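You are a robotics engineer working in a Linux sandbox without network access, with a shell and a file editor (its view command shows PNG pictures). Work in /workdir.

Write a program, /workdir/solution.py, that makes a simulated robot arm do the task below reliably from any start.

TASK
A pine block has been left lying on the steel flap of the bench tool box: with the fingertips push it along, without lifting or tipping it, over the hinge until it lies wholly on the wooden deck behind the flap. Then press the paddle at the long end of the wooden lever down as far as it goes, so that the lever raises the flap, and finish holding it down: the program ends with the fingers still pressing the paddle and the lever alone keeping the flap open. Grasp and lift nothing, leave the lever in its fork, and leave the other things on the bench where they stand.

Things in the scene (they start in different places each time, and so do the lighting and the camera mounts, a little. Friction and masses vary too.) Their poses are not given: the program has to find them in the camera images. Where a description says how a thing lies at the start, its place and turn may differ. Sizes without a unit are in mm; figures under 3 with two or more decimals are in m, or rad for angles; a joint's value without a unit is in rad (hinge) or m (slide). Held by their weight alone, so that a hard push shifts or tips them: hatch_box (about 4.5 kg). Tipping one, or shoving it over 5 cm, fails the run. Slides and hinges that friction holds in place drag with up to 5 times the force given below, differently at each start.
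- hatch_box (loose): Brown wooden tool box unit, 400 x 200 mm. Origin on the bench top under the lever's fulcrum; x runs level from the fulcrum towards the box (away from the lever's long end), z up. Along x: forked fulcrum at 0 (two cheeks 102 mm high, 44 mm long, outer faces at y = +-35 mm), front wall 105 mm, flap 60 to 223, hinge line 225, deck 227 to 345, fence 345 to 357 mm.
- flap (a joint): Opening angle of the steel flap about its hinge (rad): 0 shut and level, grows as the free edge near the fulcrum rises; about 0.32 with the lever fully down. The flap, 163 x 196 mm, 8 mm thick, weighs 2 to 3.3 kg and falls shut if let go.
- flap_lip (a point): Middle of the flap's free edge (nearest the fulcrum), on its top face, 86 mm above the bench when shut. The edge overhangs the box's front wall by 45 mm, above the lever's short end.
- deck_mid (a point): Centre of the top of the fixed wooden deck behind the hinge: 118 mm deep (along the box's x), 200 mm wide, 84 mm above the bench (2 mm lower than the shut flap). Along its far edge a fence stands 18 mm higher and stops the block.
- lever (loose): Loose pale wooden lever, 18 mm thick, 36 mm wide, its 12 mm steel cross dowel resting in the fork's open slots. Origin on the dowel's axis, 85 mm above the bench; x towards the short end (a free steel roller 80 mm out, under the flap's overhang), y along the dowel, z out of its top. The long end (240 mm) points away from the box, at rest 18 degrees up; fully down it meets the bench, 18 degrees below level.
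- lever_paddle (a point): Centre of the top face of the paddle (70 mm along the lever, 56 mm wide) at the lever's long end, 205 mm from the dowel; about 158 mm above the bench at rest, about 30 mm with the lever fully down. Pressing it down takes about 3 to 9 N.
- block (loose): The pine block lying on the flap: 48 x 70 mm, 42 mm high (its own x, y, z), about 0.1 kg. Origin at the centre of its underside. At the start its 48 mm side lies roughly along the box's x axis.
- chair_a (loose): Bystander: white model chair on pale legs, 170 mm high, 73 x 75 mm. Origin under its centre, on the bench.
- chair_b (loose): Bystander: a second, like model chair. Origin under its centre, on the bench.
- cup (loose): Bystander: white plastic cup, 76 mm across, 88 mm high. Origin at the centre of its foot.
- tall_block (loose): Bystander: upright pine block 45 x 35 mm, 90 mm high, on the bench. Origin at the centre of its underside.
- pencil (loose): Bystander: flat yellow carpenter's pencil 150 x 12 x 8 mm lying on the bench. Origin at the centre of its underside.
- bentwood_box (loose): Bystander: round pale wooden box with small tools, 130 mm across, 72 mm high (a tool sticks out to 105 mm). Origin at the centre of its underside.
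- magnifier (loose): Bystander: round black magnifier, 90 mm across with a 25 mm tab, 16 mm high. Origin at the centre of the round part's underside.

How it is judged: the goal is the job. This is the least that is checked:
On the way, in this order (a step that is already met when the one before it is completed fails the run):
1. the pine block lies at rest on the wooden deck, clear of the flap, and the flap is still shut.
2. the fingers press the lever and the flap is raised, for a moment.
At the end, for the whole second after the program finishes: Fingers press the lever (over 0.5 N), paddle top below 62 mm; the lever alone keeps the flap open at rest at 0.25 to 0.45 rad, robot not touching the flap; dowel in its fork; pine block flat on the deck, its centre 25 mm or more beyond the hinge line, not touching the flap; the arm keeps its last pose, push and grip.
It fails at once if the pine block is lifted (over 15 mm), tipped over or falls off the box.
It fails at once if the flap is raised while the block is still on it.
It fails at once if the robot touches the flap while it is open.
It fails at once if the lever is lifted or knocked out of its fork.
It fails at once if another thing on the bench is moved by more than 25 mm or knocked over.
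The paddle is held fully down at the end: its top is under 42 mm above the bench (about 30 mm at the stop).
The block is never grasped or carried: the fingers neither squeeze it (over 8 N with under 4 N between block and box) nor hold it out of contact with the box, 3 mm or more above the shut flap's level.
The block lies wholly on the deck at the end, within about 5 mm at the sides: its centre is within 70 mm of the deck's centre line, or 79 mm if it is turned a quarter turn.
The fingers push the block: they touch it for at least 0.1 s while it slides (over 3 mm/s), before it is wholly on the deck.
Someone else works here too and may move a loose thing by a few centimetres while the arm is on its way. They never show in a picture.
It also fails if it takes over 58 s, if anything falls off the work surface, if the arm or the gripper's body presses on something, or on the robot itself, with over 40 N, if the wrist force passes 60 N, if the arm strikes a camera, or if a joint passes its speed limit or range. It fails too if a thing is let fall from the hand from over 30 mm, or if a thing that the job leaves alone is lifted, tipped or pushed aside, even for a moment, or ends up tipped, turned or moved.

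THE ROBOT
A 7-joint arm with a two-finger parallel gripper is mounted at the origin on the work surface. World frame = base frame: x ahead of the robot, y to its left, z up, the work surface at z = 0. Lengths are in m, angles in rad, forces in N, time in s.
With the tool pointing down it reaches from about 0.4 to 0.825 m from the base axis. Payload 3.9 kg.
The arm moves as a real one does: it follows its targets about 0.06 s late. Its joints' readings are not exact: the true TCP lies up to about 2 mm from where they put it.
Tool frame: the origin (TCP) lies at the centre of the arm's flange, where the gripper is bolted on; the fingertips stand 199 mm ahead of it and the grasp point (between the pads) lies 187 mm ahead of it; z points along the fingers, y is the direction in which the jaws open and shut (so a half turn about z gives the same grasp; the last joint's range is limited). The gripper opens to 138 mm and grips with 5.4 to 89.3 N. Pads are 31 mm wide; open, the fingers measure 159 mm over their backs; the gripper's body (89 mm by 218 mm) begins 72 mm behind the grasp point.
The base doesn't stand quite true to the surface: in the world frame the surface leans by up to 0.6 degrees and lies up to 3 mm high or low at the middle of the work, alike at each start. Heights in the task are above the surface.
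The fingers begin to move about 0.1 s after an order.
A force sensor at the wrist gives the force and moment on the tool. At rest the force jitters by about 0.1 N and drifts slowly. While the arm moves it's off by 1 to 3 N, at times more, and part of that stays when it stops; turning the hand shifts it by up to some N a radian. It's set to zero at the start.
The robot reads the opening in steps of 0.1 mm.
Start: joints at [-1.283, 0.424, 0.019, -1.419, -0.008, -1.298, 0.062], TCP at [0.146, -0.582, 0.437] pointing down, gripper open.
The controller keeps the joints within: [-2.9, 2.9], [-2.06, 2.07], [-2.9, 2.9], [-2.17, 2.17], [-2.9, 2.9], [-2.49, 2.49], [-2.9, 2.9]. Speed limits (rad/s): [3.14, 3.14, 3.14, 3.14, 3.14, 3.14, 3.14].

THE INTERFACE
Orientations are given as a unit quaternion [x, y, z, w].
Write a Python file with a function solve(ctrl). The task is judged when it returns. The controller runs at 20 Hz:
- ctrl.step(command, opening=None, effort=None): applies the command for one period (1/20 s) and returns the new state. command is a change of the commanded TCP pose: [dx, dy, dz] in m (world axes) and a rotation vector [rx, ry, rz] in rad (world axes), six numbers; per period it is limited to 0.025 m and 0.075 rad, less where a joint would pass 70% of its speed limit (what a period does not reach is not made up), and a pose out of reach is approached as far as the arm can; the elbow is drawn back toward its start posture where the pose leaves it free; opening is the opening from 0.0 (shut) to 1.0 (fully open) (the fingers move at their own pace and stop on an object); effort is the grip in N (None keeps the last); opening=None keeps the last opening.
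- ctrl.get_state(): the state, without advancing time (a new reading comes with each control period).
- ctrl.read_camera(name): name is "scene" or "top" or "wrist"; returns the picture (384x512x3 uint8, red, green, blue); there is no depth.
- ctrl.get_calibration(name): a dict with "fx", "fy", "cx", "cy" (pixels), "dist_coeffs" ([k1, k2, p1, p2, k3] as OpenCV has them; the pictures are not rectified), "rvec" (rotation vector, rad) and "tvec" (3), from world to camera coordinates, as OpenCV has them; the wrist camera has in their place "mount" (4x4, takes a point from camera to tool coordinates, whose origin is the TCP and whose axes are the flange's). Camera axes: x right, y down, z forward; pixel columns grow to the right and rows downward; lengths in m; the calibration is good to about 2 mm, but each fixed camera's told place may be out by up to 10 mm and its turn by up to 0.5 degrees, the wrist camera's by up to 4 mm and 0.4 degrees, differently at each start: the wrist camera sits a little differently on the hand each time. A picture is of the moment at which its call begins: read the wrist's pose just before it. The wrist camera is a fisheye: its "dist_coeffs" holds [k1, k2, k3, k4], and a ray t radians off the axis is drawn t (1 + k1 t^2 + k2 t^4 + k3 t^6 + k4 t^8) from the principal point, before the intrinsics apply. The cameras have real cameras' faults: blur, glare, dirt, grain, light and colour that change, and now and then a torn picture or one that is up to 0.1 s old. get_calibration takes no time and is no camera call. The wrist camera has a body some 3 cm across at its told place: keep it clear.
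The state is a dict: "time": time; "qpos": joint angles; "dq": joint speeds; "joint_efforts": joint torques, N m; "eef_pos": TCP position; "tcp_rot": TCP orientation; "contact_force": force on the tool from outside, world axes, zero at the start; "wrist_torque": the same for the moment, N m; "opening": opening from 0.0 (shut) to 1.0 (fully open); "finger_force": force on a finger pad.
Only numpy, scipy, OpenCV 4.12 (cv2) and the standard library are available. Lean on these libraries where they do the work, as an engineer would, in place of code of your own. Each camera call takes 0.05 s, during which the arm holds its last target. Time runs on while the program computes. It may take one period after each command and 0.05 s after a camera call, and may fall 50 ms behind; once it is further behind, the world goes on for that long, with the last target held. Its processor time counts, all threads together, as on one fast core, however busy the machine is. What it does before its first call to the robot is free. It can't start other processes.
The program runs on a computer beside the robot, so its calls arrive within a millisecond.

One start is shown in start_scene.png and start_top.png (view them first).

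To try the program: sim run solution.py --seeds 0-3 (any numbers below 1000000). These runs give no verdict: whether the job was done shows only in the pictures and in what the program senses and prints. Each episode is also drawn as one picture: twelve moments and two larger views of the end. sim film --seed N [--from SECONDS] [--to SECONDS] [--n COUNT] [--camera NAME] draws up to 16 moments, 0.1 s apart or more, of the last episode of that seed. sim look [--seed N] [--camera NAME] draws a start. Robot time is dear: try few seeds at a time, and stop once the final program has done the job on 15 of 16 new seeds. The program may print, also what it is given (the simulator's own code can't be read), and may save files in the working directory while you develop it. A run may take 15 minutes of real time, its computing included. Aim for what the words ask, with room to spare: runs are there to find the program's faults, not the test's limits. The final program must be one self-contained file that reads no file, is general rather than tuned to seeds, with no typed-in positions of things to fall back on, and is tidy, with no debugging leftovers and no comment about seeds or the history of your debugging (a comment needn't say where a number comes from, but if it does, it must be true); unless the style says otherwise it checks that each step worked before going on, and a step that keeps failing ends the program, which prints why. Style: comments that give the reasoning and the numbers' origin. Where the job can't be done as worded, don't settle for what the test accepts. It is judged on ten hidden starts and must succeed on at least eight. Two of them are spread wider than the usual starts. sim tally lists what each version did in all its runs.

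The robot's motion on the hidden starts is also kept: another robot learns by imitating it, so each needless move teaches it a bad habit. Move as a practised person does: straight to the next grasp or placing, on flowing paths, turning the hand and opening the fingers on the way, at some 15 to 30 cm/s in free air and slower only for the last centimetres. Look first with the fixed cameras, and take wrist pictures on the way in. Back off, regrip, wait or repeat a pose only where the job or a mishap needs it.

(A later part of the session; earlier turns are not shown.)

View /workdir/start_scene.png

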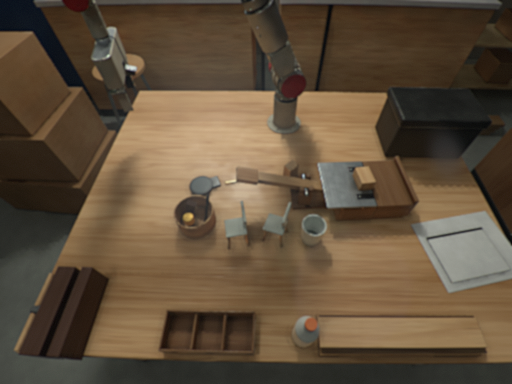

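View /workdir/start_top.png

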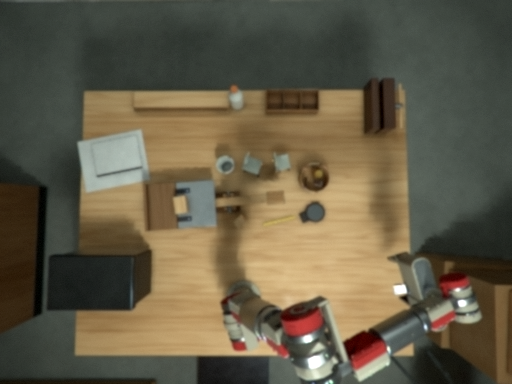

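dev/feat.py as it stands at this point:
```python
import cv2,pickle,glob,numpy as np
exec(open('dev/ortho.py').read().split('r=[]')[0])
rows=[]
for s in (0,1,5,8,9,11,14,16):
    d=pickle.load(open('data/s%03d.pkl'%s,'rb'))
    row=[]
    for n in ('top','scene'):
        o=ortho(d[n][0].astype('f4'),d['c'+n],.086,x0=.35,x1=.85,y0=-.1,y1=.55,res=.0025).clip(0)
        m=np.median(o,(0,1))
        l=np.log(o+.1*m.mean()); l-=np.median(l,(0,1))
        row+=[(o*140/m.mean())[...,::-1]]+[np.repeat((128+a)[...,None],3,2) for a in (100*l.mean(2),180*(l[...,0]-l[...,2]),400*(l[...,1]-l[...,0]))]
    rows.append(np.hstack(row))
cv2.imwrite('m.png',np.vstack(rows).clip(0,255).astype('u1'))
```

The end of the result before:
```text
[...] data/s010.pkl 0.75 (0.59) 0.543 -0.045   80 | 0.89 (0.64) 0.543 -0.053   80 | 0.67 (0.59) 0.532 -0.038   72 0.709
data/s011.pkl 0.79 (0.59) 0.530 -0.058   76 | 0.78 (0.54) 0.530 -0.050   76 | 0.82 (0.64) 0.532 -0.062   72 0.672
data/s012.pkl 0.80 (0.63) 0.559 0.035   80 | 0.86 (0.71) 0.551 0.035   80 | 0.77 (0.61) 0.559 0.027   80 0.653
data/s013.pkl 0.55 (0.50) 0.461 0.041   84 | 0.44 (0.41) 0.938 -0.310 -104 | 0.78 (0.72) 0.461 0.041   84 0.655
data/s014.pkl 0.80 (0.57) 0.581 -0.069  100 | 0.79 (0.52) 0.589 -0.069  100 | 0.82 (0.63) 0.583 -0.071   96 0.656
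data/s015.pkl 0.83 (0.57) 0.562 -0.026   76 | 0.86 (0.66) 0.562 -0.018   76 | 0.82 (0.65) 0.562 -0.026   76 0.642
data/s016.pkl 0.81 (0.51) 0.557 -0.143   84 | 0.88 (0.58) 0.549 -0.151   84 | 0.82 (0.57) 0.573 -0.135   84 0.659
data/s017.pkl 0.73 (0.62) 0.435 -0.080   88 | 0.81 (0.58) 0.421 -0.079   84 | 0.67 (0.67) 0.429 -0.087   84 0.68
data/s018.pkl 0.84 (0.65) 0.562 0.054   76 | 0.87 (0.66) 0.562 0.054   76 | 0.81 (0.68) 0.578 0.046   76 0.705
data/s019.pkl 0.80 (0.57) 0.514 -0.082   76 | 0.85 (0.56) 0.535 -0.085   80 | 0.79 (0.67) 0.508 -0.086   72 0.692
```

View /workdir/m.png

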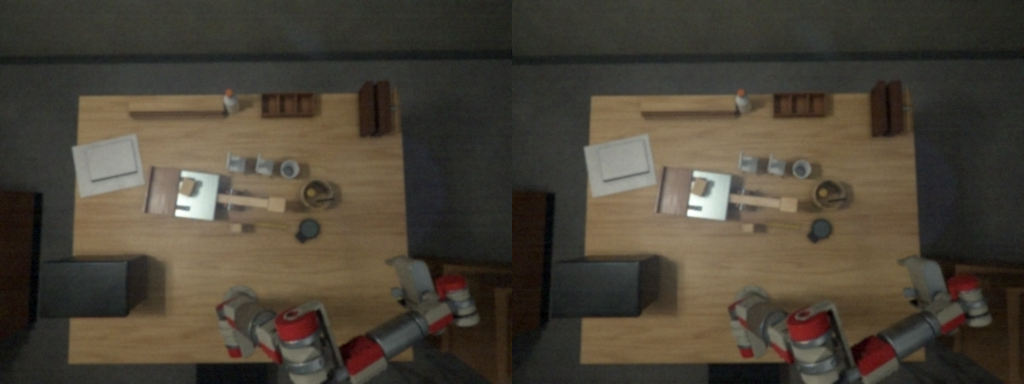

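```bash
cd /workdir; sed -i 's/for s in (0,1,5,8,9,11,14,16)/for s in (0,3,5,8,9,11,13,16)/; s/400\*(l\[...,1\]-l\[...,0\])/900*cv2.GaussianBlur(l[...,1]-.6*l[...,0]-.4*l[...,2],(0,0),1.5)/' dev/feat.py; python3 dev/feat.py
```

View /workdir/m.png

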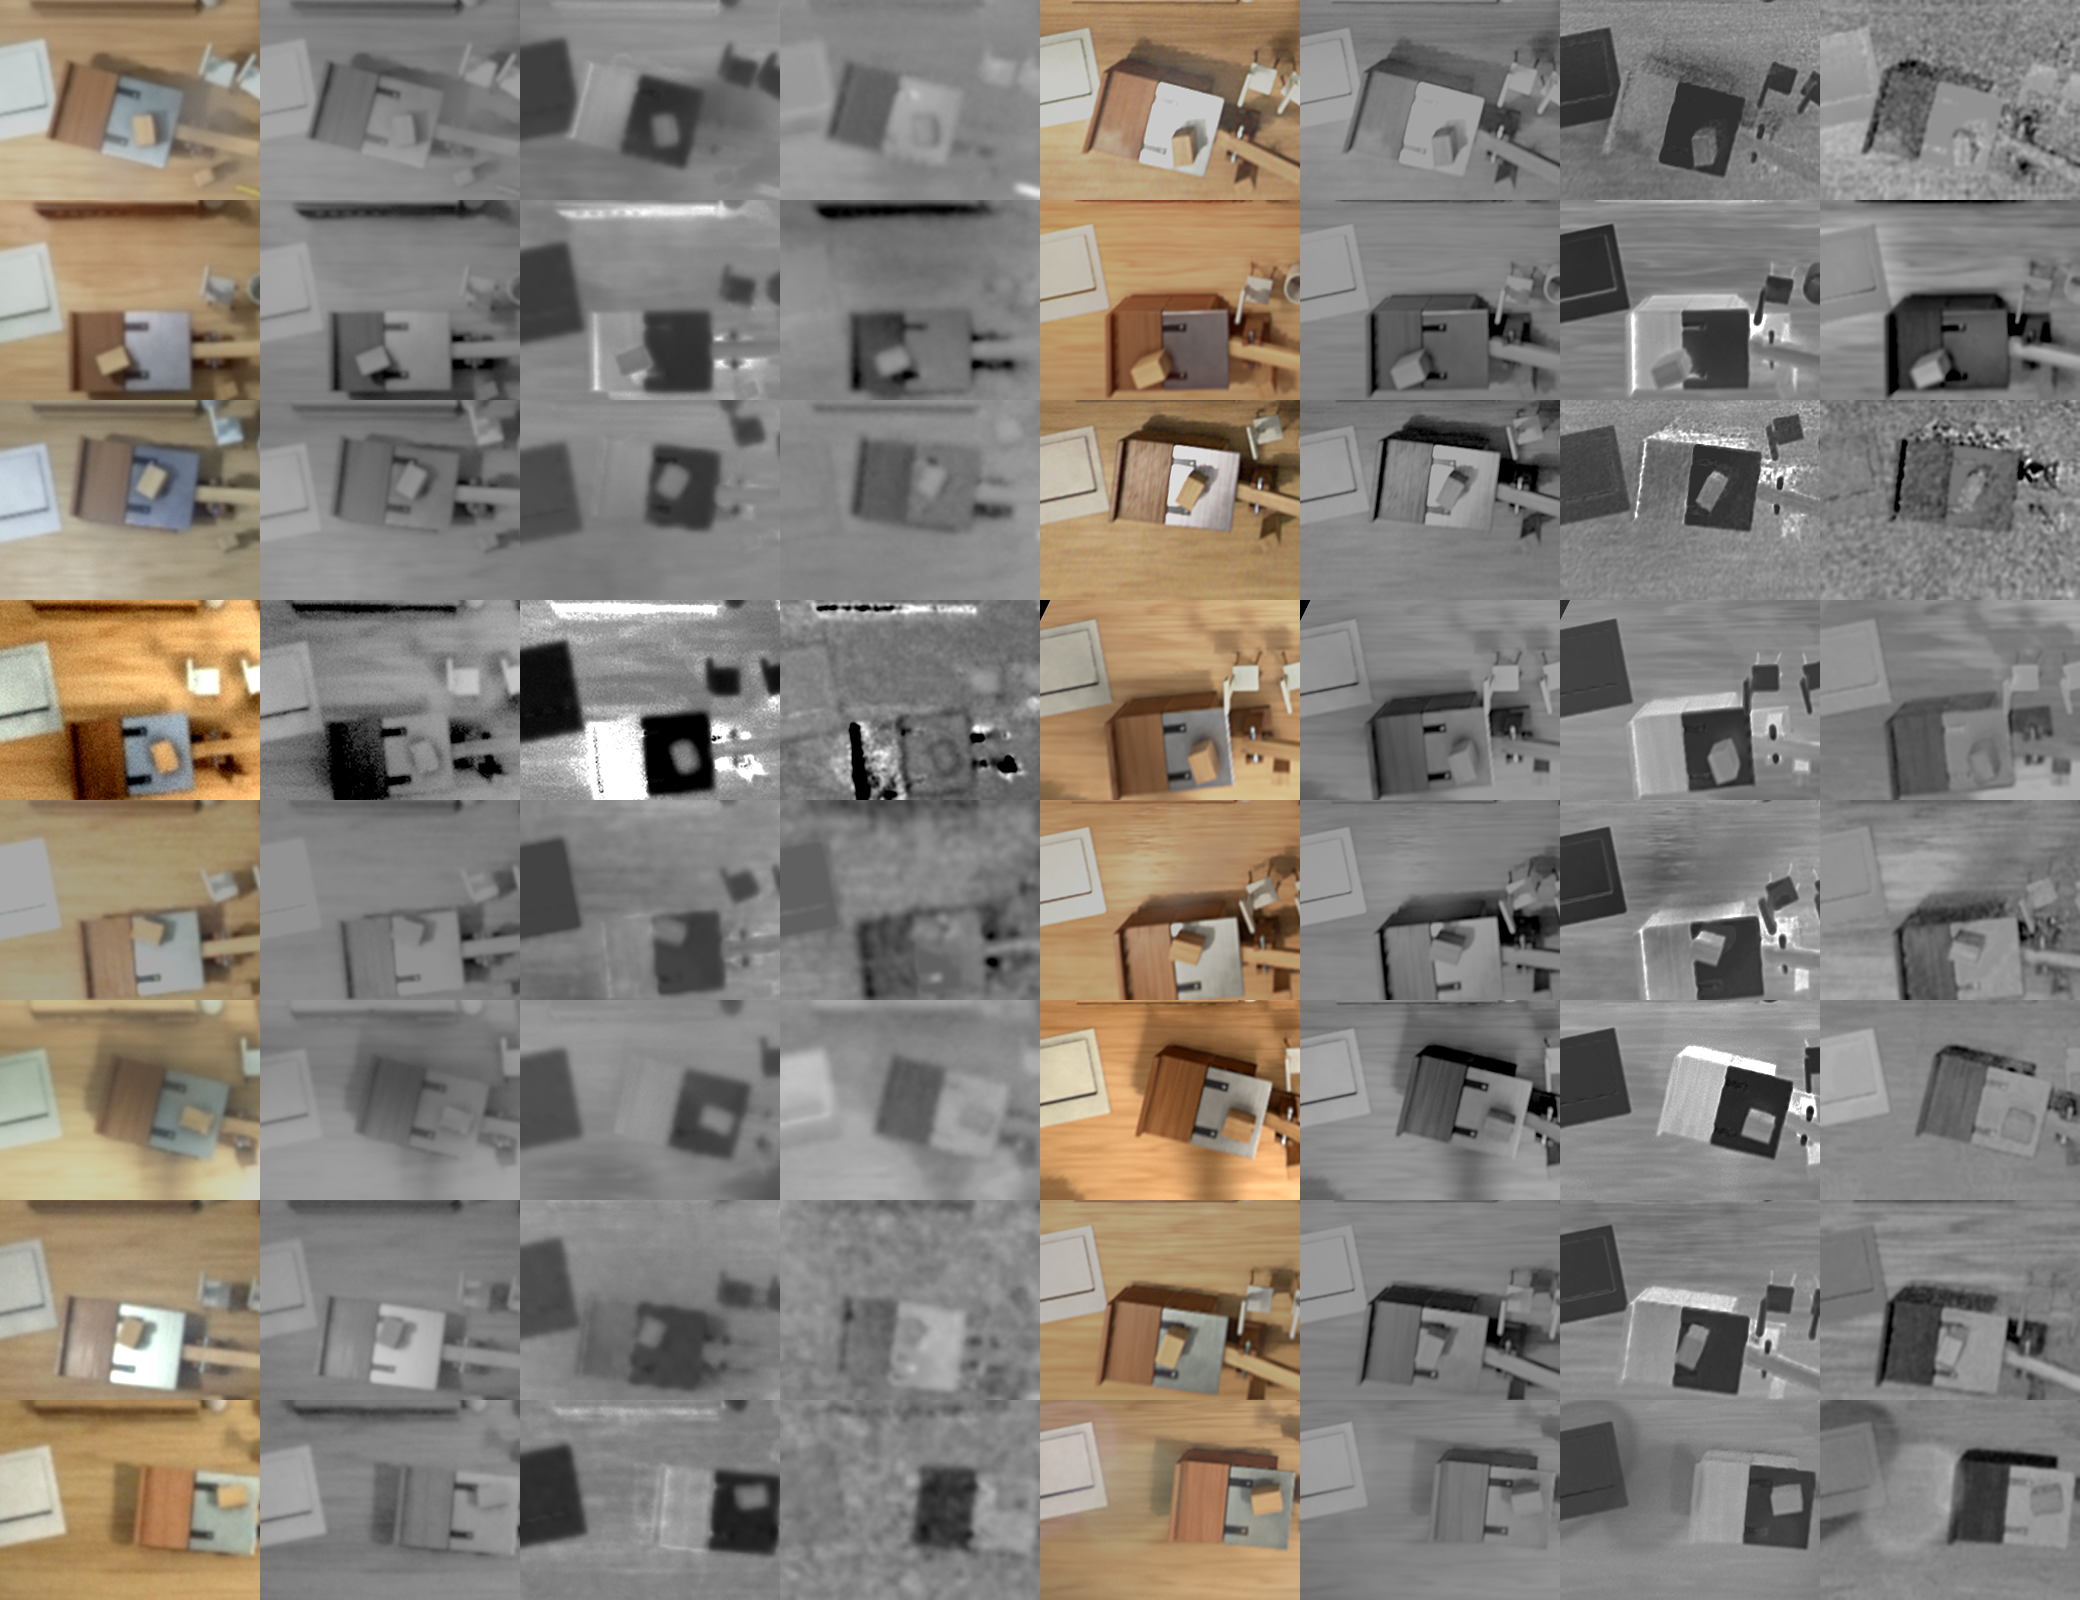

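```bash
cd /workdir; cat dev/vis.py > dev/explore.py; cat >> dev/explore.py <<'E'
import pickle,time
from scipy.interpolate import CubicSpline
def solve(ctrl):
    cal={n:ctrl.get_calibration(n) for n in ('top','scene','wrist')}
    ims={n:ctrl.read_camera(n) for n in ('top','scene')}
    _,x,y,yaw=search_box([View(ims[n],cal[n]) for n in ims])[0]
    B=frame(x,y,0,yaw)
    st=ctrl.step(np.zeros(6)); p0=st['eef_pos'].copy(); R0=Rotation.from_quat(st['tcp_rot'])
    y0=np.arctan2(*R0.as_matrix()[1::-1,0])
    pts=np.array([p0,apply(B,[-.25,0.03,.44]),apply(B,[-.05,0,.40]),apply(B,[.04,0,.35])])
    u=np.r_[0,np.cumsum(np.linalg.norm(np.diff(pts,axis=0),axis=1))]; sp=CubicSpline(u/u[-1],pts,bc_type='natural')
    log=[];pics=[];p=p0;R=R0;t0=st['time'];T=4.2;k=0
    while st['time']-t0<T+.7:
        k+=1; look=k%4==0
        a=min(1,(st['time']-t0+.05+.05*look)/T); s=a*a*(3-2*a)
        b=min(1,a/.8); Rn=Rotation.from_euler('xz',[np.pi,y0+(yaw-y0)*b*b*(3-2*b)])
        dp=sp(s)-p; dp*=min(1,.025/(np.linalg.norm(dp)+1e-9)); dr=(Rn*R.inv()).as_rotvec(); dr*=min(1,.075/(np.linalg.norm(dr)+1e-9))
        p=p+dp;R=Rotation.from_rotvec(dr)*R
        st=ctrl.step(np.r_[dp,dr],opening=.25); log.append((st,p,R.as_quat()))
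        if look:
            im=ctrl.read_camera('wrist'); pics.append((st,im)); st=ctrl.get_state(); log.append((st,p,R.as_quat()))
    pickle.dump(dict(cal=cal,ims=ims,B=B,log=log,pics=pics),open('/workdir/data/e_%d.pkl'%time.time_ns(),'wb'))
E
sim run dev/explore.py --seeds 3; sim run dev/explore.py --seeds 8;  python3 - <<'E'
import pickle,glob,numpy as np,cv2
from scipy.spatial.transform import Rotation as Ro
np.set_printoptions(precision=1,suppress=True,linewidth=200)
rows=[]
for f in sorted(glob.glob('data/e_*')):
    d=pickle.load(open(f,'rb'))
    ims=[p[1][...,::-1] for p in d['pics']]
    n=len(ims); idx=np.linspace(4,n-1,8).astype(int)
    rows+=[np.hstack([ims[i] for i in idx[:4]]),np.hstack([ims[i] for i in idx[4:]])]
cv2.imwrite('m.png',np.vstack(rows))
for st,p,q in d['log']:
    print(round(st['time'],2),p*1e3,(st['eef_pos']-p)*1e3,np.degrees((Ro.from_quat(st['tcp_rot'])*Ro.from_quat(q).inv()).as_rotvec()),st['contact_force'],st['dq'],round(st['opening'],2))
print(st['qpos'])
E
```

View /workdir/m.png

```text
seed 3: ran (6.45 s, 0.1 s of it while the program computed)
  peaks (forces smoothed over 0.04 s; joint_speed as a share of its limit): {'wrist_N': 6.67, 'joint_speed': 0.41}
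seed 3 drawn, picture: /workdir/pics/film_21_3.png
1 run
seed 8: ran (6.56 s, 0.11 s of it while the program computed)
  peaks (forces smoothed over 0.04 s; joint_speed as a share of its limit): {'wrist_N': 5.47, 'joint_speed': 0.36}
seed 8 drawn, picture: /workdir/pics/film_22_8.png
1 run
0.31 [ 148.3 -581.8  427.4] [-0.4 -0.3  1. ] [ 0.8 -0.1 -0.1] [0.1 0.2 0.4] [ 0.  -0.   0.  -0.  -0.   0.1  0. ] 1.0
0.36 [ 149.2 -581.2  427.4] [-1.4 -1.3  0.5] [ 0.5  0.  -0.4] [-0.1 -0.  -3.1] [ 0.  -0.  -0.  -0.1 -0.   0.2 -0. ] 1.0
0.41 [ 150.7 -580.2  427.5] [-2.7 -2.6  1.3] [ 0.1  0.  -0.6] [-0.7 -0.5 -1.7] [ 0.  -0.1  0.  -0.  -0.   0.1 -0.1] 0.96
0.46 [ 155.4 -577.   427.9] [-6.3 -5.3  2.4] [-0.4 -0.  -1.7] [-0.7  0.2 -0.9] [ 0.1 -0.1 -0.  -0.1 -0.1  0.2 -0.3] 0.88
0.51 [ 155.4 -577.   427.9] [-4.4 -2.9  4.3] [-0.5  0.  -0.5] [-0.3  0.1 -1.9] [ 0.1 -0.1  0.  -0.1  0.  -0.1 -0.3] 0.79
0.56 [ 158.6 -574.9  428.2] [-5.4 -2.4  5.8] [-0.3  0.2 -0.8] [-0.9  3.   0. ] [ 0.1 -0.1  0.  -0.1 -0.   0.1 -0.1] 0.69
0.61 [ 162.3 -572.5  428.4] [-6.6 -3.   6.4] [-0.5  0.1 -1.2] [ 0.  -0.2 -1.5] [ 0.  -0.1  0.1 -0.1 -0.   0.1 -0.2] 0.59
0.66 [ 166.5 -569.7  428.8] [-8.1 -3.7  7.2] [-0.6  0.1 -1.5] [-0.3 -0.8 -0.9] [ 0.1 -0.1  0.1 -0.1 -0.1  0.  -0.3] 0.49
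0.71 [ 176.4 -563.1  429.5] [-14.2  -7.3   7.4] [-0.8  0.1 -3.4] [-0.8 -0.7 -1. ] [ 0.1 -0.1  0.1 -0.2 -0.1  0.1 -0.4] 0.39
0.76 [ 176.4 -563.1  429.5] [-8.5 -2.9  8.4] [-1.   0.  -1.2] [-0.5 -0.5 -3.1] [ 0.1 -0.1  0.2 -0.1  0.  -0.2 -0.5] 0.31
0.81 [ 182.1 -559.3  430. ] [-7.  -2.9  9. ] [-0.7 -0.1 -1.4] [ 4.   1.4 -2.6] [ 0.2 -0.1  0.1 -0.1 -0.2  0.2 -0.1] 0.27
0.86 [ 188.2 -555.2  430.5] [-6.3 -4.4  8.2] [-1.1 -0.3 -2.1] [ 2.5 -0.8 -3.2] [ 0.1 -0.1  0.2 -0.1 -0.   0.2 -0.3] 0.26
0.91 [ 194.7 -550.8  431. ] [-6.7 -4.7  8.3] [-1.1 -0.3 -2.4] [ 0.9  0.1 -2.5] [ 0.1 -0.1  0.2 -0.1 -0.1  0.  -0.5] 0.25
0.96 [ 209.  -541.1  432.1] [-15.   -9.6   7.9] [-1.  -0.3 -4.1] [ 0.6  0.3 -1. ] [ 0.1 -0.2  0.2 -0.2 -0.1  0.1 -0.7] 0.25
1.01 [ 209.  -541.1  432.1] [-8.6 -3.4  8.8] [-1.  -0.1 -1.3] [-0.7 -1.8 -3.3] [ 0.2 -0.1  0.1 -0.1  0.  -0.3 -0.6] 0.25
1.06 [ 216.6 -535.9  432.6] [-8.3 -3.4  9.3] [-0.8 -0.2 -2.9] [ 1.2 -0.7 -1.9] [ 0.2 -0.1  0.2 -0.1 -0.1  0.2 -0.2] 0.25
1.11 [ 224.7 -530.4  433.2] [-7.  -5.4  8.6] [-1.1 -0.6 -2.6] [ 1.5 -3.4 -2.9] [ 0.1 -0.1  0.3 -0.1  0.1  0.  -0.9] 0.25
1.16 [ 233.  -524.6  433.9] [-7.7 -5.6  8.4] [-1.  -0.5 -2.4] [ 0.9  0.5 -2.4] [ 0.2 -0.1  0.2 -0.1 -0.  -0.1 -0.6] 0.25
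1.21 [ 250.6 -512.2  435.2] [-17.8 -11.6   7.9] [-0.8 -0.5 -3.8] [ 1.  -0.  -0.8] [ 0.2 -0.2  0.2 -0.2 -0.1  0.  -0.7] 0.25
1.26 [ 250.6 -512.2  435.2] [-10.2  -4.2   8.8] [-0.9 -0.3 -1.2] [-0.7 -0.6 -4.8] [ 0.3 -0.1  0.2 -0.1 -0.1 -0.2 -0.1] 0.25
1.31 [ 259.7 -505.7  435.8] [-9.9 -4.4  9.6] [-0.8 -0.3 -3.7] [ 1.  -0.7 -1.9] [ 0.2 -0.1  0.3 -0.1 -0.1  0.2 -0.2] 0.25
1.36 [ 269.1 -498.8  436.5] [-8.6 -6.3  9. ] [-1.  -0.8 -3.9] [ 3. -2. -2.] [-0.  -0.1  0.5 -0.1 -0.   0.1 -1. ] 0.25
1.41 [ 278.7 -491.8  437.2] [-9.1 -6.9  8.6] [-0.9 -0.8 -3.3] [-0.6 -1.7 -2.6] [ 0.2 -0.1  0.3 -0.1 -0.  -0.  -0.9] 0.25
1.46 [ 298.2 -476.9  438.5] [-20.2 -14.4   8.2] [-0.7 -0.8 -4. ] [ 0.5 -0.7 -0.5] [ 0.4 -0.1 -0.  -0.1  0.  -0.  -0.7] 0.25
1.51 [ 298.2 -476.9  438.5] [-11.5  -6.    9.1] [-0.8 -0.5 -1.3] [-2.  -2.9 -2.3] [ 0.3 -0.1  0.1  0.   0.2 -0.3 -0.3] 0.25
1.56 [ 308.1 -469.1  439.1] [-10.7  -6.2   9.7] [-0.7 -0.7 -3.8] [ 2.6  1.  -0.9] [ 0.3 -0.   0.2 -0.  -0.1  0.1 -0.8] 0.25
1.61 [ 318.1 -461.   439.7] [-9.5 -7.2  9. ] [-0.8 -1.  -4.3] [ 2.4 -1.1 -3. ] [ 0.2 -0.1  0.3 -0.1 -0.   0.1 -0.9] 0.25
1.66 [ 328.1 -452.7  440.3] [-9.2 -7.5  9. ] [-0.8 -1.1 -4.3] [ 0.9 -0.8 -1.8] [ 0.2 -0.1  0.3 -0.1 -0.1 -0.  -1. ] 0.25
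1.71 [ 347.  -436.4  441.4] [-18.2 -15.4   8.7] [-0.7 -1.1 -4.5] [ 0.7 -0.6 -1.1] [ 0.2 -0.1  0.3 -0.1 -0.1 -0.  -0.8] 0.25
1.76 [ 347.  -436.4  441.4] [-8.7 -6.3  9.4] [-0.7 -1.  -1.3] [-0.1 -1.5 -2.8] [ 0.4 -0.1  0.2 -0.1 -0.1 -0.1 -0.1] 0.25
1.81 [ 358.  -426.4  442. ] [-9.8 -6.8  9.7] [-0.4 -0.8 -3.6] [ 0.3 -0.5  0.4] [ 0.2 -0.1  0.4 -0.1 -0.1 -0.1 -0.2] 0.25
1.86 [ 367.7 -417.2  442.4] [-9.7 -7.2  9.2] [-0.3 -0.9 -4.1] [ 0.4 -0.1 -2.3] [ 0.3 -0.   0.3 -0.1 -0.1  0.  -0.9] 0.25
1.91 [ 377.4 -407.7  442.9] [-9.9 -7.8  9.2] [-0.2 -0.9 -4.3] [ 1.8 -0.6 -1.9] [ 0.3 -0.1  0.2 -0.1 -0.1 -0.  -0.9] 0.25
1.96 [ 394.6 -389.5  443.5] [-18.1 -16.8   9.1] [-0.2 -0.9 -4.6] [ 2.2  0.1 -1.4] [ 0.3 -0.1  0.3 -0.1 -0.1  0.  -0.8] 0.25
2.01 [ 394.6 -389.5  443.5] [-9.1 -6.9  9.6] [-0.2 -0.8 -1.3] [-0.  -0.5 -1.6] [ 0.4 -0.   0.2 -0.  -0.  -0.1 -0.1] 0.25
2.06 [ 405.  -377.7  443.8] [-10.2  -8.7   9.7] [-0.1 -0.9 -3.6] [ 1.1 -0.3 -1.6] [ 0.3 -0.   0.2 -0.  -0.   0.  -0.3] 0.25
2.11 [ 413.7 -367.3  443.9] [-9.7 -9.2  9.6] [-0.1 -1.  -4.3] [ 1.5  0.7 -2.5] [ 0.3 -0.   0.2 -0.1 -0.1  0.  -0.9] 0.25
2.16 [ 422.1 -356.6  444. ] [-9.7 -9.9  9.7] [-0.  -1.  -4.5] [ 2.1 -0.4 -1.6] [ 0.3 -0.   0.2 -0.1 -0.  -0.  -0.9] 0.25
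2.21 [ 436.6 -336.2  444. ] [-16.  -19.8   9.8] [ 0.  -1.  -4.7] [ 1.9  0.2 -0.4] [ 0.2 -0.1  0.3 -0.1 -0.   0.  -0.8] 0.25
2.26 [ 436.6 -336.2  444. ] [-7.9 -8.   9.7] [-0.  -0.9 -1.3] [ 1.  -1.9 -2. ] [ 0.4 -0.   0.2 -0.1  0.1 -0.1 -0.2] 0.25
2.31 [ 445.  -323.   443.8] [-7.8 -8.6 10.1] [ 0.2 -0.8 -3.6] [ 0.6 -1.  -0.1] [ 0.2 -0.1  0.4 -0.1  0.1  0.1 -0.5] 0.25
2.36 [ 451.9 -311.4  443.6] [-6.5 -8.5 10.2] [ 0.3 -1.  -4. ] [ 3.4  0.4 -1.4] [ 0.3 -0.1  0.2 -0.1  0.   0.1 -0.9] 0.25
2.41 [ 458.2 -299.5  443.3] [-5.9 -9.2 10.2] [ 0.3 -1.2 -4.2] [ 3.   1.7 -1.4] [ 0.3 -0.1  0.2 -0.1 -0.   0.1 -1. ] 0.25
2.46 [ 468.7 -276.8  442.4] [-10.8 -20.7  10.7] [ 0.2 -1.1 -4.5] [ 2.8 -1.6 -2.1] [ 0.2 -0.1  0.3 -0.2 -0.1  0.1 -0.7] 0.25
2.51 [ 468.7 -276.8  442.4] [-6.4 -8.1 10. ] [ 0.3 -0.8 -1.3] [ 1.2 -2.2 -3. ] [ 0.4 -0.1  0.1 -0.1  0.  -0.2 -0.2] 0.25
2.56 [ 474.4 -262.7  441.7] [-6.6 -9.7 10.4] [ 0.5 -0.6 -3.5] [ 1.5 -0.7 -3.2] [ 0.3 -0.1  0.2 -0.1  0.   0.2 -0.3] 0.25
2.61 [ 478.8 -250.   441. ] [ -5.  -10.9  10.6] [ 0.4 -1.  -4.2] [ 1.9 -0.5 -1.6] [ 0.3 -0.1  0.1 -0.2  0.1  0.3 -0.9] 0.25
2.66 [ 482.6 -237.1  440.2] [ -4.8 -11.9  10.9] [ 0.5 -1.  -4.5] [ 2.3  0.8 -2.3] [ 0.3 -0.1  0.2 -0.2  0.   0.1 -1. ] 0.25
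2.71 [ 488.1 -212.8  438.3] [ -7.3 -23.7  11.6] [ 0.5 -0.9 -4.7] [ 2.   0.9 -0.6] [ 0.2 -0.1  0.2 -0.3  0.   0.2 -0.8] 0.25
2.76 [ 488.1 -212.8  438.3] [-5.1 -9.3 10.2] [ 0.3 -0.6 -1.1] [-1.1 -2.3 -3.4] [ 0.5 -0.1  0.1 -0.2  0.1 -0.2 -0.4] 0.25
2.81 [ 490.8 -197.7  437. ] [-3.7 -8.8 11.2] [ 0.6 -0.4 -3.3] [ 2.  -2.6 -3.9] [ 0.2 -0.1  0.4 -0.2  0.1  0.3 -1.1] 0.25
2.86 [ 492.6 -184.5  435.7] [-0.6 -8.7 11.7] [ 0.6 -1.1 -3.3] [ 8.7 -1.1 -3.2] [ 0.3 -0.1  0.2 -0.2  0.1  0.2 -0.8] 0.25
2.91 [ 494.  -171.3  434.1] [-0.8 -8.5 12.1] [ 0.6 -0.8 -3.7] [ 0.8  1.8 -1.9] [ 0.4 -0.1  0.1 -0.2  0.   0.1 -1. ] 0.25
2.96 [ 495.6 -146.6  430.7] [ -2.2 -20.9  13.6] [ 0.6 -0.7 -3.9] [ 2.2  1.  -0. ] [ 0.5 -0.2 -0.1 -0.4  0.   0.3 -0.9] 0.25
3.01 [ 495.6 -146.6  430.7] [-3.4 -7.7 11. ] [ 0.6 -0.5 -1.1] [ 0.7  1.2 -2.5] [ 0.4 -0.1  0.1 -0.2 -0.  -0.2 -0.3] 0.25
3.06 [ 496.1 -132.5  428.4] [-2.8 -9.1 12.1] [ 0.7 -0.2 -3.3] [-0.5  0.3 -2.5] [ 0.3 -0.1  0.2 -0.1  0.   0.2 -0.3] 0.25
3.11 [ 496.2 -120.   426.1] [ -0.7 -10.2  12.8] [ 0.7 -0.8 -2.8] [ 6.1 -1.6 -2.1] [ 0.4 -0.1  0.  -0.2  0.   0.3 -0.9] 0.25
3.16 [ 496.2 -107.8  423.5] [ -1.1 -11.2  13.2] [ 0.7 -0.6 -1.8] [ 1.6  1.5 -1.8] [ 0.4 -0.1  0.  -0.3  0.   0.1 -0.4] 0.25
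3.21 [495.5 -84.3 417.8] [ -1.5 -22.9  16. ] [ 0.7 -0.4 -3. ] [1.8 1.5 1. ] [ 0.3 -0.1  0.1 -0.4  0.   0.3 -0.2] 0.25
3.26 [495.5 -84.3 417.8] [-2.8 -9.2 11.4] [ 0.4 -0.3 -0.9] [ 1.4 -2.7 -5.6] [ 0.5 -0.   0.1 -0.2  0.2 -0.  -0.2] 0.25
3.31 [495.  -73.2 414.6] [-2.  -4.7 12.8] [ 0.8  0.  -0.9] [-0.1 -1.3 -2.7] [ 0.3 -0.   0.3 -0.1  0.1  0.2  0.1] 0.25
3.36 [494.4 -62.4 411.2] [ 0.8 -2.4 14.4] [ 1.  -0.6 -0.3] [ 2.3  4.8 -1.2] [ 0.4 -0.1 -0.  -0.2  0.1  0.6 -0.2] 0.25
3.41 [493.7 -52.1 407.7] [ 1.1 -3.  14.9] [ 0.9 -0.7  0.2] [1.7 2.  0.6] [ 0.5 -0.  -0.1 -0.2  0.   0.2 -0. ] 0.25
3.46 [492.2 -32.9 400.1] [  0.8 -13.6  18. ] [ 0.8 -0.6 -0.5] [0.6 1.7 1.4] [ 0.6 -0.  -0.3 -0.3 -0.   0.3  0.2] 0.25
3.51 [492.2 -32.9 400.1] [-1.6 -4.5 12. ] [ 0.9 -0.4 -0.2] [ 0.7  2.7 -4.7] [ 0.4  0.1 -0.  -0.2 -0.1 -0.   0.3] 0.25
3.56 [491.4 -24.  396.2] [-2.5 -4.4 13.6] [0.9 0.1 0. ] [-1.7  2.5 -2.7] [ 0.3 -0.1  0.  -0.2 -0.   0.2  0.1] 0.25
3.61 [490.6 -15.6 392.1] [-1.3 -4.9 16. ] [ 0.8 -0.3  0.3] [1.2 0.1 2.3] [ 0.3  0.  -0.  -0.1  0.   0.4  0.2] 0.25
3.66 [489.8  -7.6 388.1] [-0.5 -4.7 16. ] [ 1.  -0.8  0.4] [ 4.8  1.1 -3.2] [ 0.4  0.  -0.1 -0.1  0.   0.1  0.3] 0.25
3.71 [488.3   6.9 380.3] [ -0.8 -11.2  21.1] [ 0.9 -0.8  0.2] [ 1.8 -0.2  2. ] [ 0.4  0.  -0.1 -0.2 -0.   0.2  0.5] 0.25
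3.76 [488.3   6.9 380.3] [-2.7 -2.2 15.1] [ 0.9 -0.6 -0.1] [ 1.8  0.8 -3.9] [ 0.4  0.1 -0.  -0.2  0.   0.1  0.4] 0.25
3.81 [487.6  13.5 376.5] [-3.4 -0.1 16. ] [ 0.9 -0.3  0.6] [-0.2  1.3 -3.3] [ 0.3 -0.   0.1 -0.1 -0.   0.2  0.1] 0.25
3.86 [487.   19.7 372.9] [-2.   1.1 17.8] [ 1.  -0.7  1. ] [2.8 0.8 0.5] [ 0.4  0.1 -0.1 -0.1 -0.   0.4  0.2] 0.25
3.91 [486.3  25.4 369.5] [-1.   1.3 17.2] [ 1.1 -1.   1. ] [ 3.9  1.6 -1.9] [ 0.4  0.1 -0.1 -0.1 -0.   0.1  0.2] 0.25
3.96 [485.2  35.5 363.4] [-1.  -4.  19.6] [ 1.  -0.9  0.8] [ 1.6  2.1 -0.2] [ 0.4  0.1 -0.3 -0.1 -0.1  0.2  0.4] 0.25
4.01 [485.2  35.5 363.4] [-2.3  1.  14.6] [ 1.  -0.7  0.4] [ 0.8  1.7 -3.1] [ 0.3  0.1 -0.  -0.1  0.   0.1  0.2] 0.25
4.06 [484.7  39.8 360.7] [-3.   1.5 14.9] [ 1.  -0.3  0.6] [-0.1  3.3 -2.1] [ 0.2  0.  -0.1 -0.  -0.  -0.1  0.1] 0.25
4.11 [484.2  43.7 358.3] [-2.5  0.9 15.6] [ 1.  -0.5  0.6] [ 0.8  1.6 -0.4] [ 0.3  0.1 -0.2 -0.  -0.   0.2  0.2] 0.25
4.16 [483.9  47.1 356.1] [-1.9 -0.1 14.4] [ 1.  -0.6  0.4] [ 1.3  1.8 -2.3] [ 0.3  0.1 -0.2 -0.1  0.   0.2  0.1] 0.25
4.21 [483.2  52.5 352.8] [-1.3 -3.8 15.1] [ 1.  -0.6  0.2] [ 0.8  0.9 -0.8] [ 0.2  0.1 -0.2 -0.1 -0.   0.1  0.2] 0.25
4.26 [483.2  52.5 352.8] [-1.7 -1.6 12. ] [ 1.  -0.5 -0. ] [ 1.7  0.9 -3.1] [ 0.1  0.1 -0.1 -0.1  0.   0.1  0.1] 0.25
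4.31 [483.   54.4 351.6] [-2.1 -1.4 11.8] [ 0.9 -0.3  0.1] [ 1.4  1.3 -1.7] [ 0.2  0.  -0.1  0.  -0.  -0.   0. ] 0.25
4.36 [482.9  55.8 350.7] [-2.4 -1.  11.9] [ 0.9 -0.2  0.2] [ 0.8  1.2 -1.3] [ 0.2  0.  -0.2 -0.   0.   0.1  0. ] 0.25
4.41 [482.8  56.6 350.2] [-2.2 -0.  11.2] [ 0.8 -0.2  0.3] [ 1.1  2.  -1.4] [ 0.2  0.  -0.2 -0.   0.   0.1  0. ] 0.25
4.46 [482.7  56.9 350. ] [-2.1  0.5 10.7] [ 0.8 -0.3  0.3] [ 1.5  1.5 -0.9] [ 0.2  0.  -0.2  0.   0.   0.1 -0. ] 0.25
4.51 [482.7  56.9 350. ] [-2.2  0.4 10. ] [ 0.8 -0.3  0.2] [ 1.4  1.  -1.7] [ 0.1  0.  -0.1  0.   0.  -0.   0. ] 0.25
4.56 [482.7  56.9 350. ] [-2.4  0.1  9.7] [ 0.8 -0.2  0.1] [ 1.2  1.4 -1. ] [ 0.1  0.  -0.1  0.   0.   0.  -0. ] 0.25
4.61 [482.7  56.9 350. ] [-2.8 -0.1  9.3] [ 0.8 -0.1  0.1] [ 1.2  1.2 -0.9] [ 0.1  0.  -0.2 -0.   0.  -0.  -0. ] 0.25
4.66 [482.7  56.9 350. ] [-3.3 -0.3  8.7] [ 0.8 -0.   0.1] [ 1.1  1.3 -1.3] [ 0.1  0.  -0.2 -0.   0.  -0.  -0.1] 0.25
4.71 [482.7  56.9 350. ] [-3.7 -0.4  8.3] [0.8 0.1 0.1] [ 1.2  1.4 -1.2] [ 0.1  0.  -0.2  0.   0.  -0.  -0.1] 0.25
4.76 [482.7  56.9 350. ] [-4.2 -0.5  7.8] [0.8 0.1 0.1] [ 1.1  1.5 -1.9] [ 0.1  0.  -0.1  0.   0.  -0.  -0. ] 0.25
4.81 [482.7  56.9 350. ] [-4.5 -0.5  7.7] [0.8 0.2 0.1] [ 1.1  1.3 -1.5] [ 0.1  0.  -0.1  0.   0.  -0.  -0. ] 0.25
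4.86 [482.7  56.9 350. ] [-4.3 -0.6  7.8] [0.8 0.2 0.1] [ 1.2  1.3 -1.3] [ 0.1  0.  -0.1  0.   0.   0.  -0. ] 0.25
4.91 [482.7  56.9 350. ] [-3.8 -0.5  8.2] [0.8 0.1 0.1] [ 1.4  1.3 -1. ] [ 0.1  0.  -0.2  0.1  0.   0.  -0. ] 0.25
4.96 [482.7  56.9 350. ] [-3.3 -0.4  8.7] [0.9 0.  0.1] [ 1.   1.6 -1.1] [ 0.1  0.  -0.2  0.   0.   0.  -0. ] 0.25
5.01 [482.7  56.9 350. ] [-3.1 -0.3  8.9] [ 0.9 -0.   0.1] [ 1.   1.3 -1.3] [ 0.1  0.  -0.1  0.   0.   0.  -0. ] 0.25
5.06 [482.7  56.9 350. ] [-2.8 -0.2  9.2] [ 0.9 -0.   0.1] [ 1.1  1.3 -1.2] [ 0.1  0.  -0.1  0.   0.   0.  -0. ] 0.25
5.11 [482.7  56.9 350. ] [-2.6 -0.2  9.3] [ 0.9 -0.1  0.1] [ 1.   1.3 -1.3] [ 0.1  0.  -0.1  0.   0.   0.  -0. ] 0.25
5.16 [482.7  56.9 350. ] [-2.5 -0.2  9.5] [ 0.9 -0.1  0.1] [ 1.3  1.2 -1.2] [ 0.1  0.  -0.1  0.   0.   0.  -0. ] 0.25
5.21 [482.7  56.9 350. ] [-2.4 -0.1  9.6] [ 0.9 -0.1  0.1] [ 1.1  1.2 -1.3] [ 0.1  0.  -0.1  0.   0.   0.  -0. ] 0.25
5.26 [482.7  56.9 350. ] [-2.3 -0.1  9.7] [ 0.9 -0.1  0.1] [ 1.1  1.4 -1.2] [ 0.1  0.  -0.1  0.   0.   0.  -0. ] 0.25
[-0.1  0.2  0.3 -1.9 -0.1 -1.  -1.4]
```

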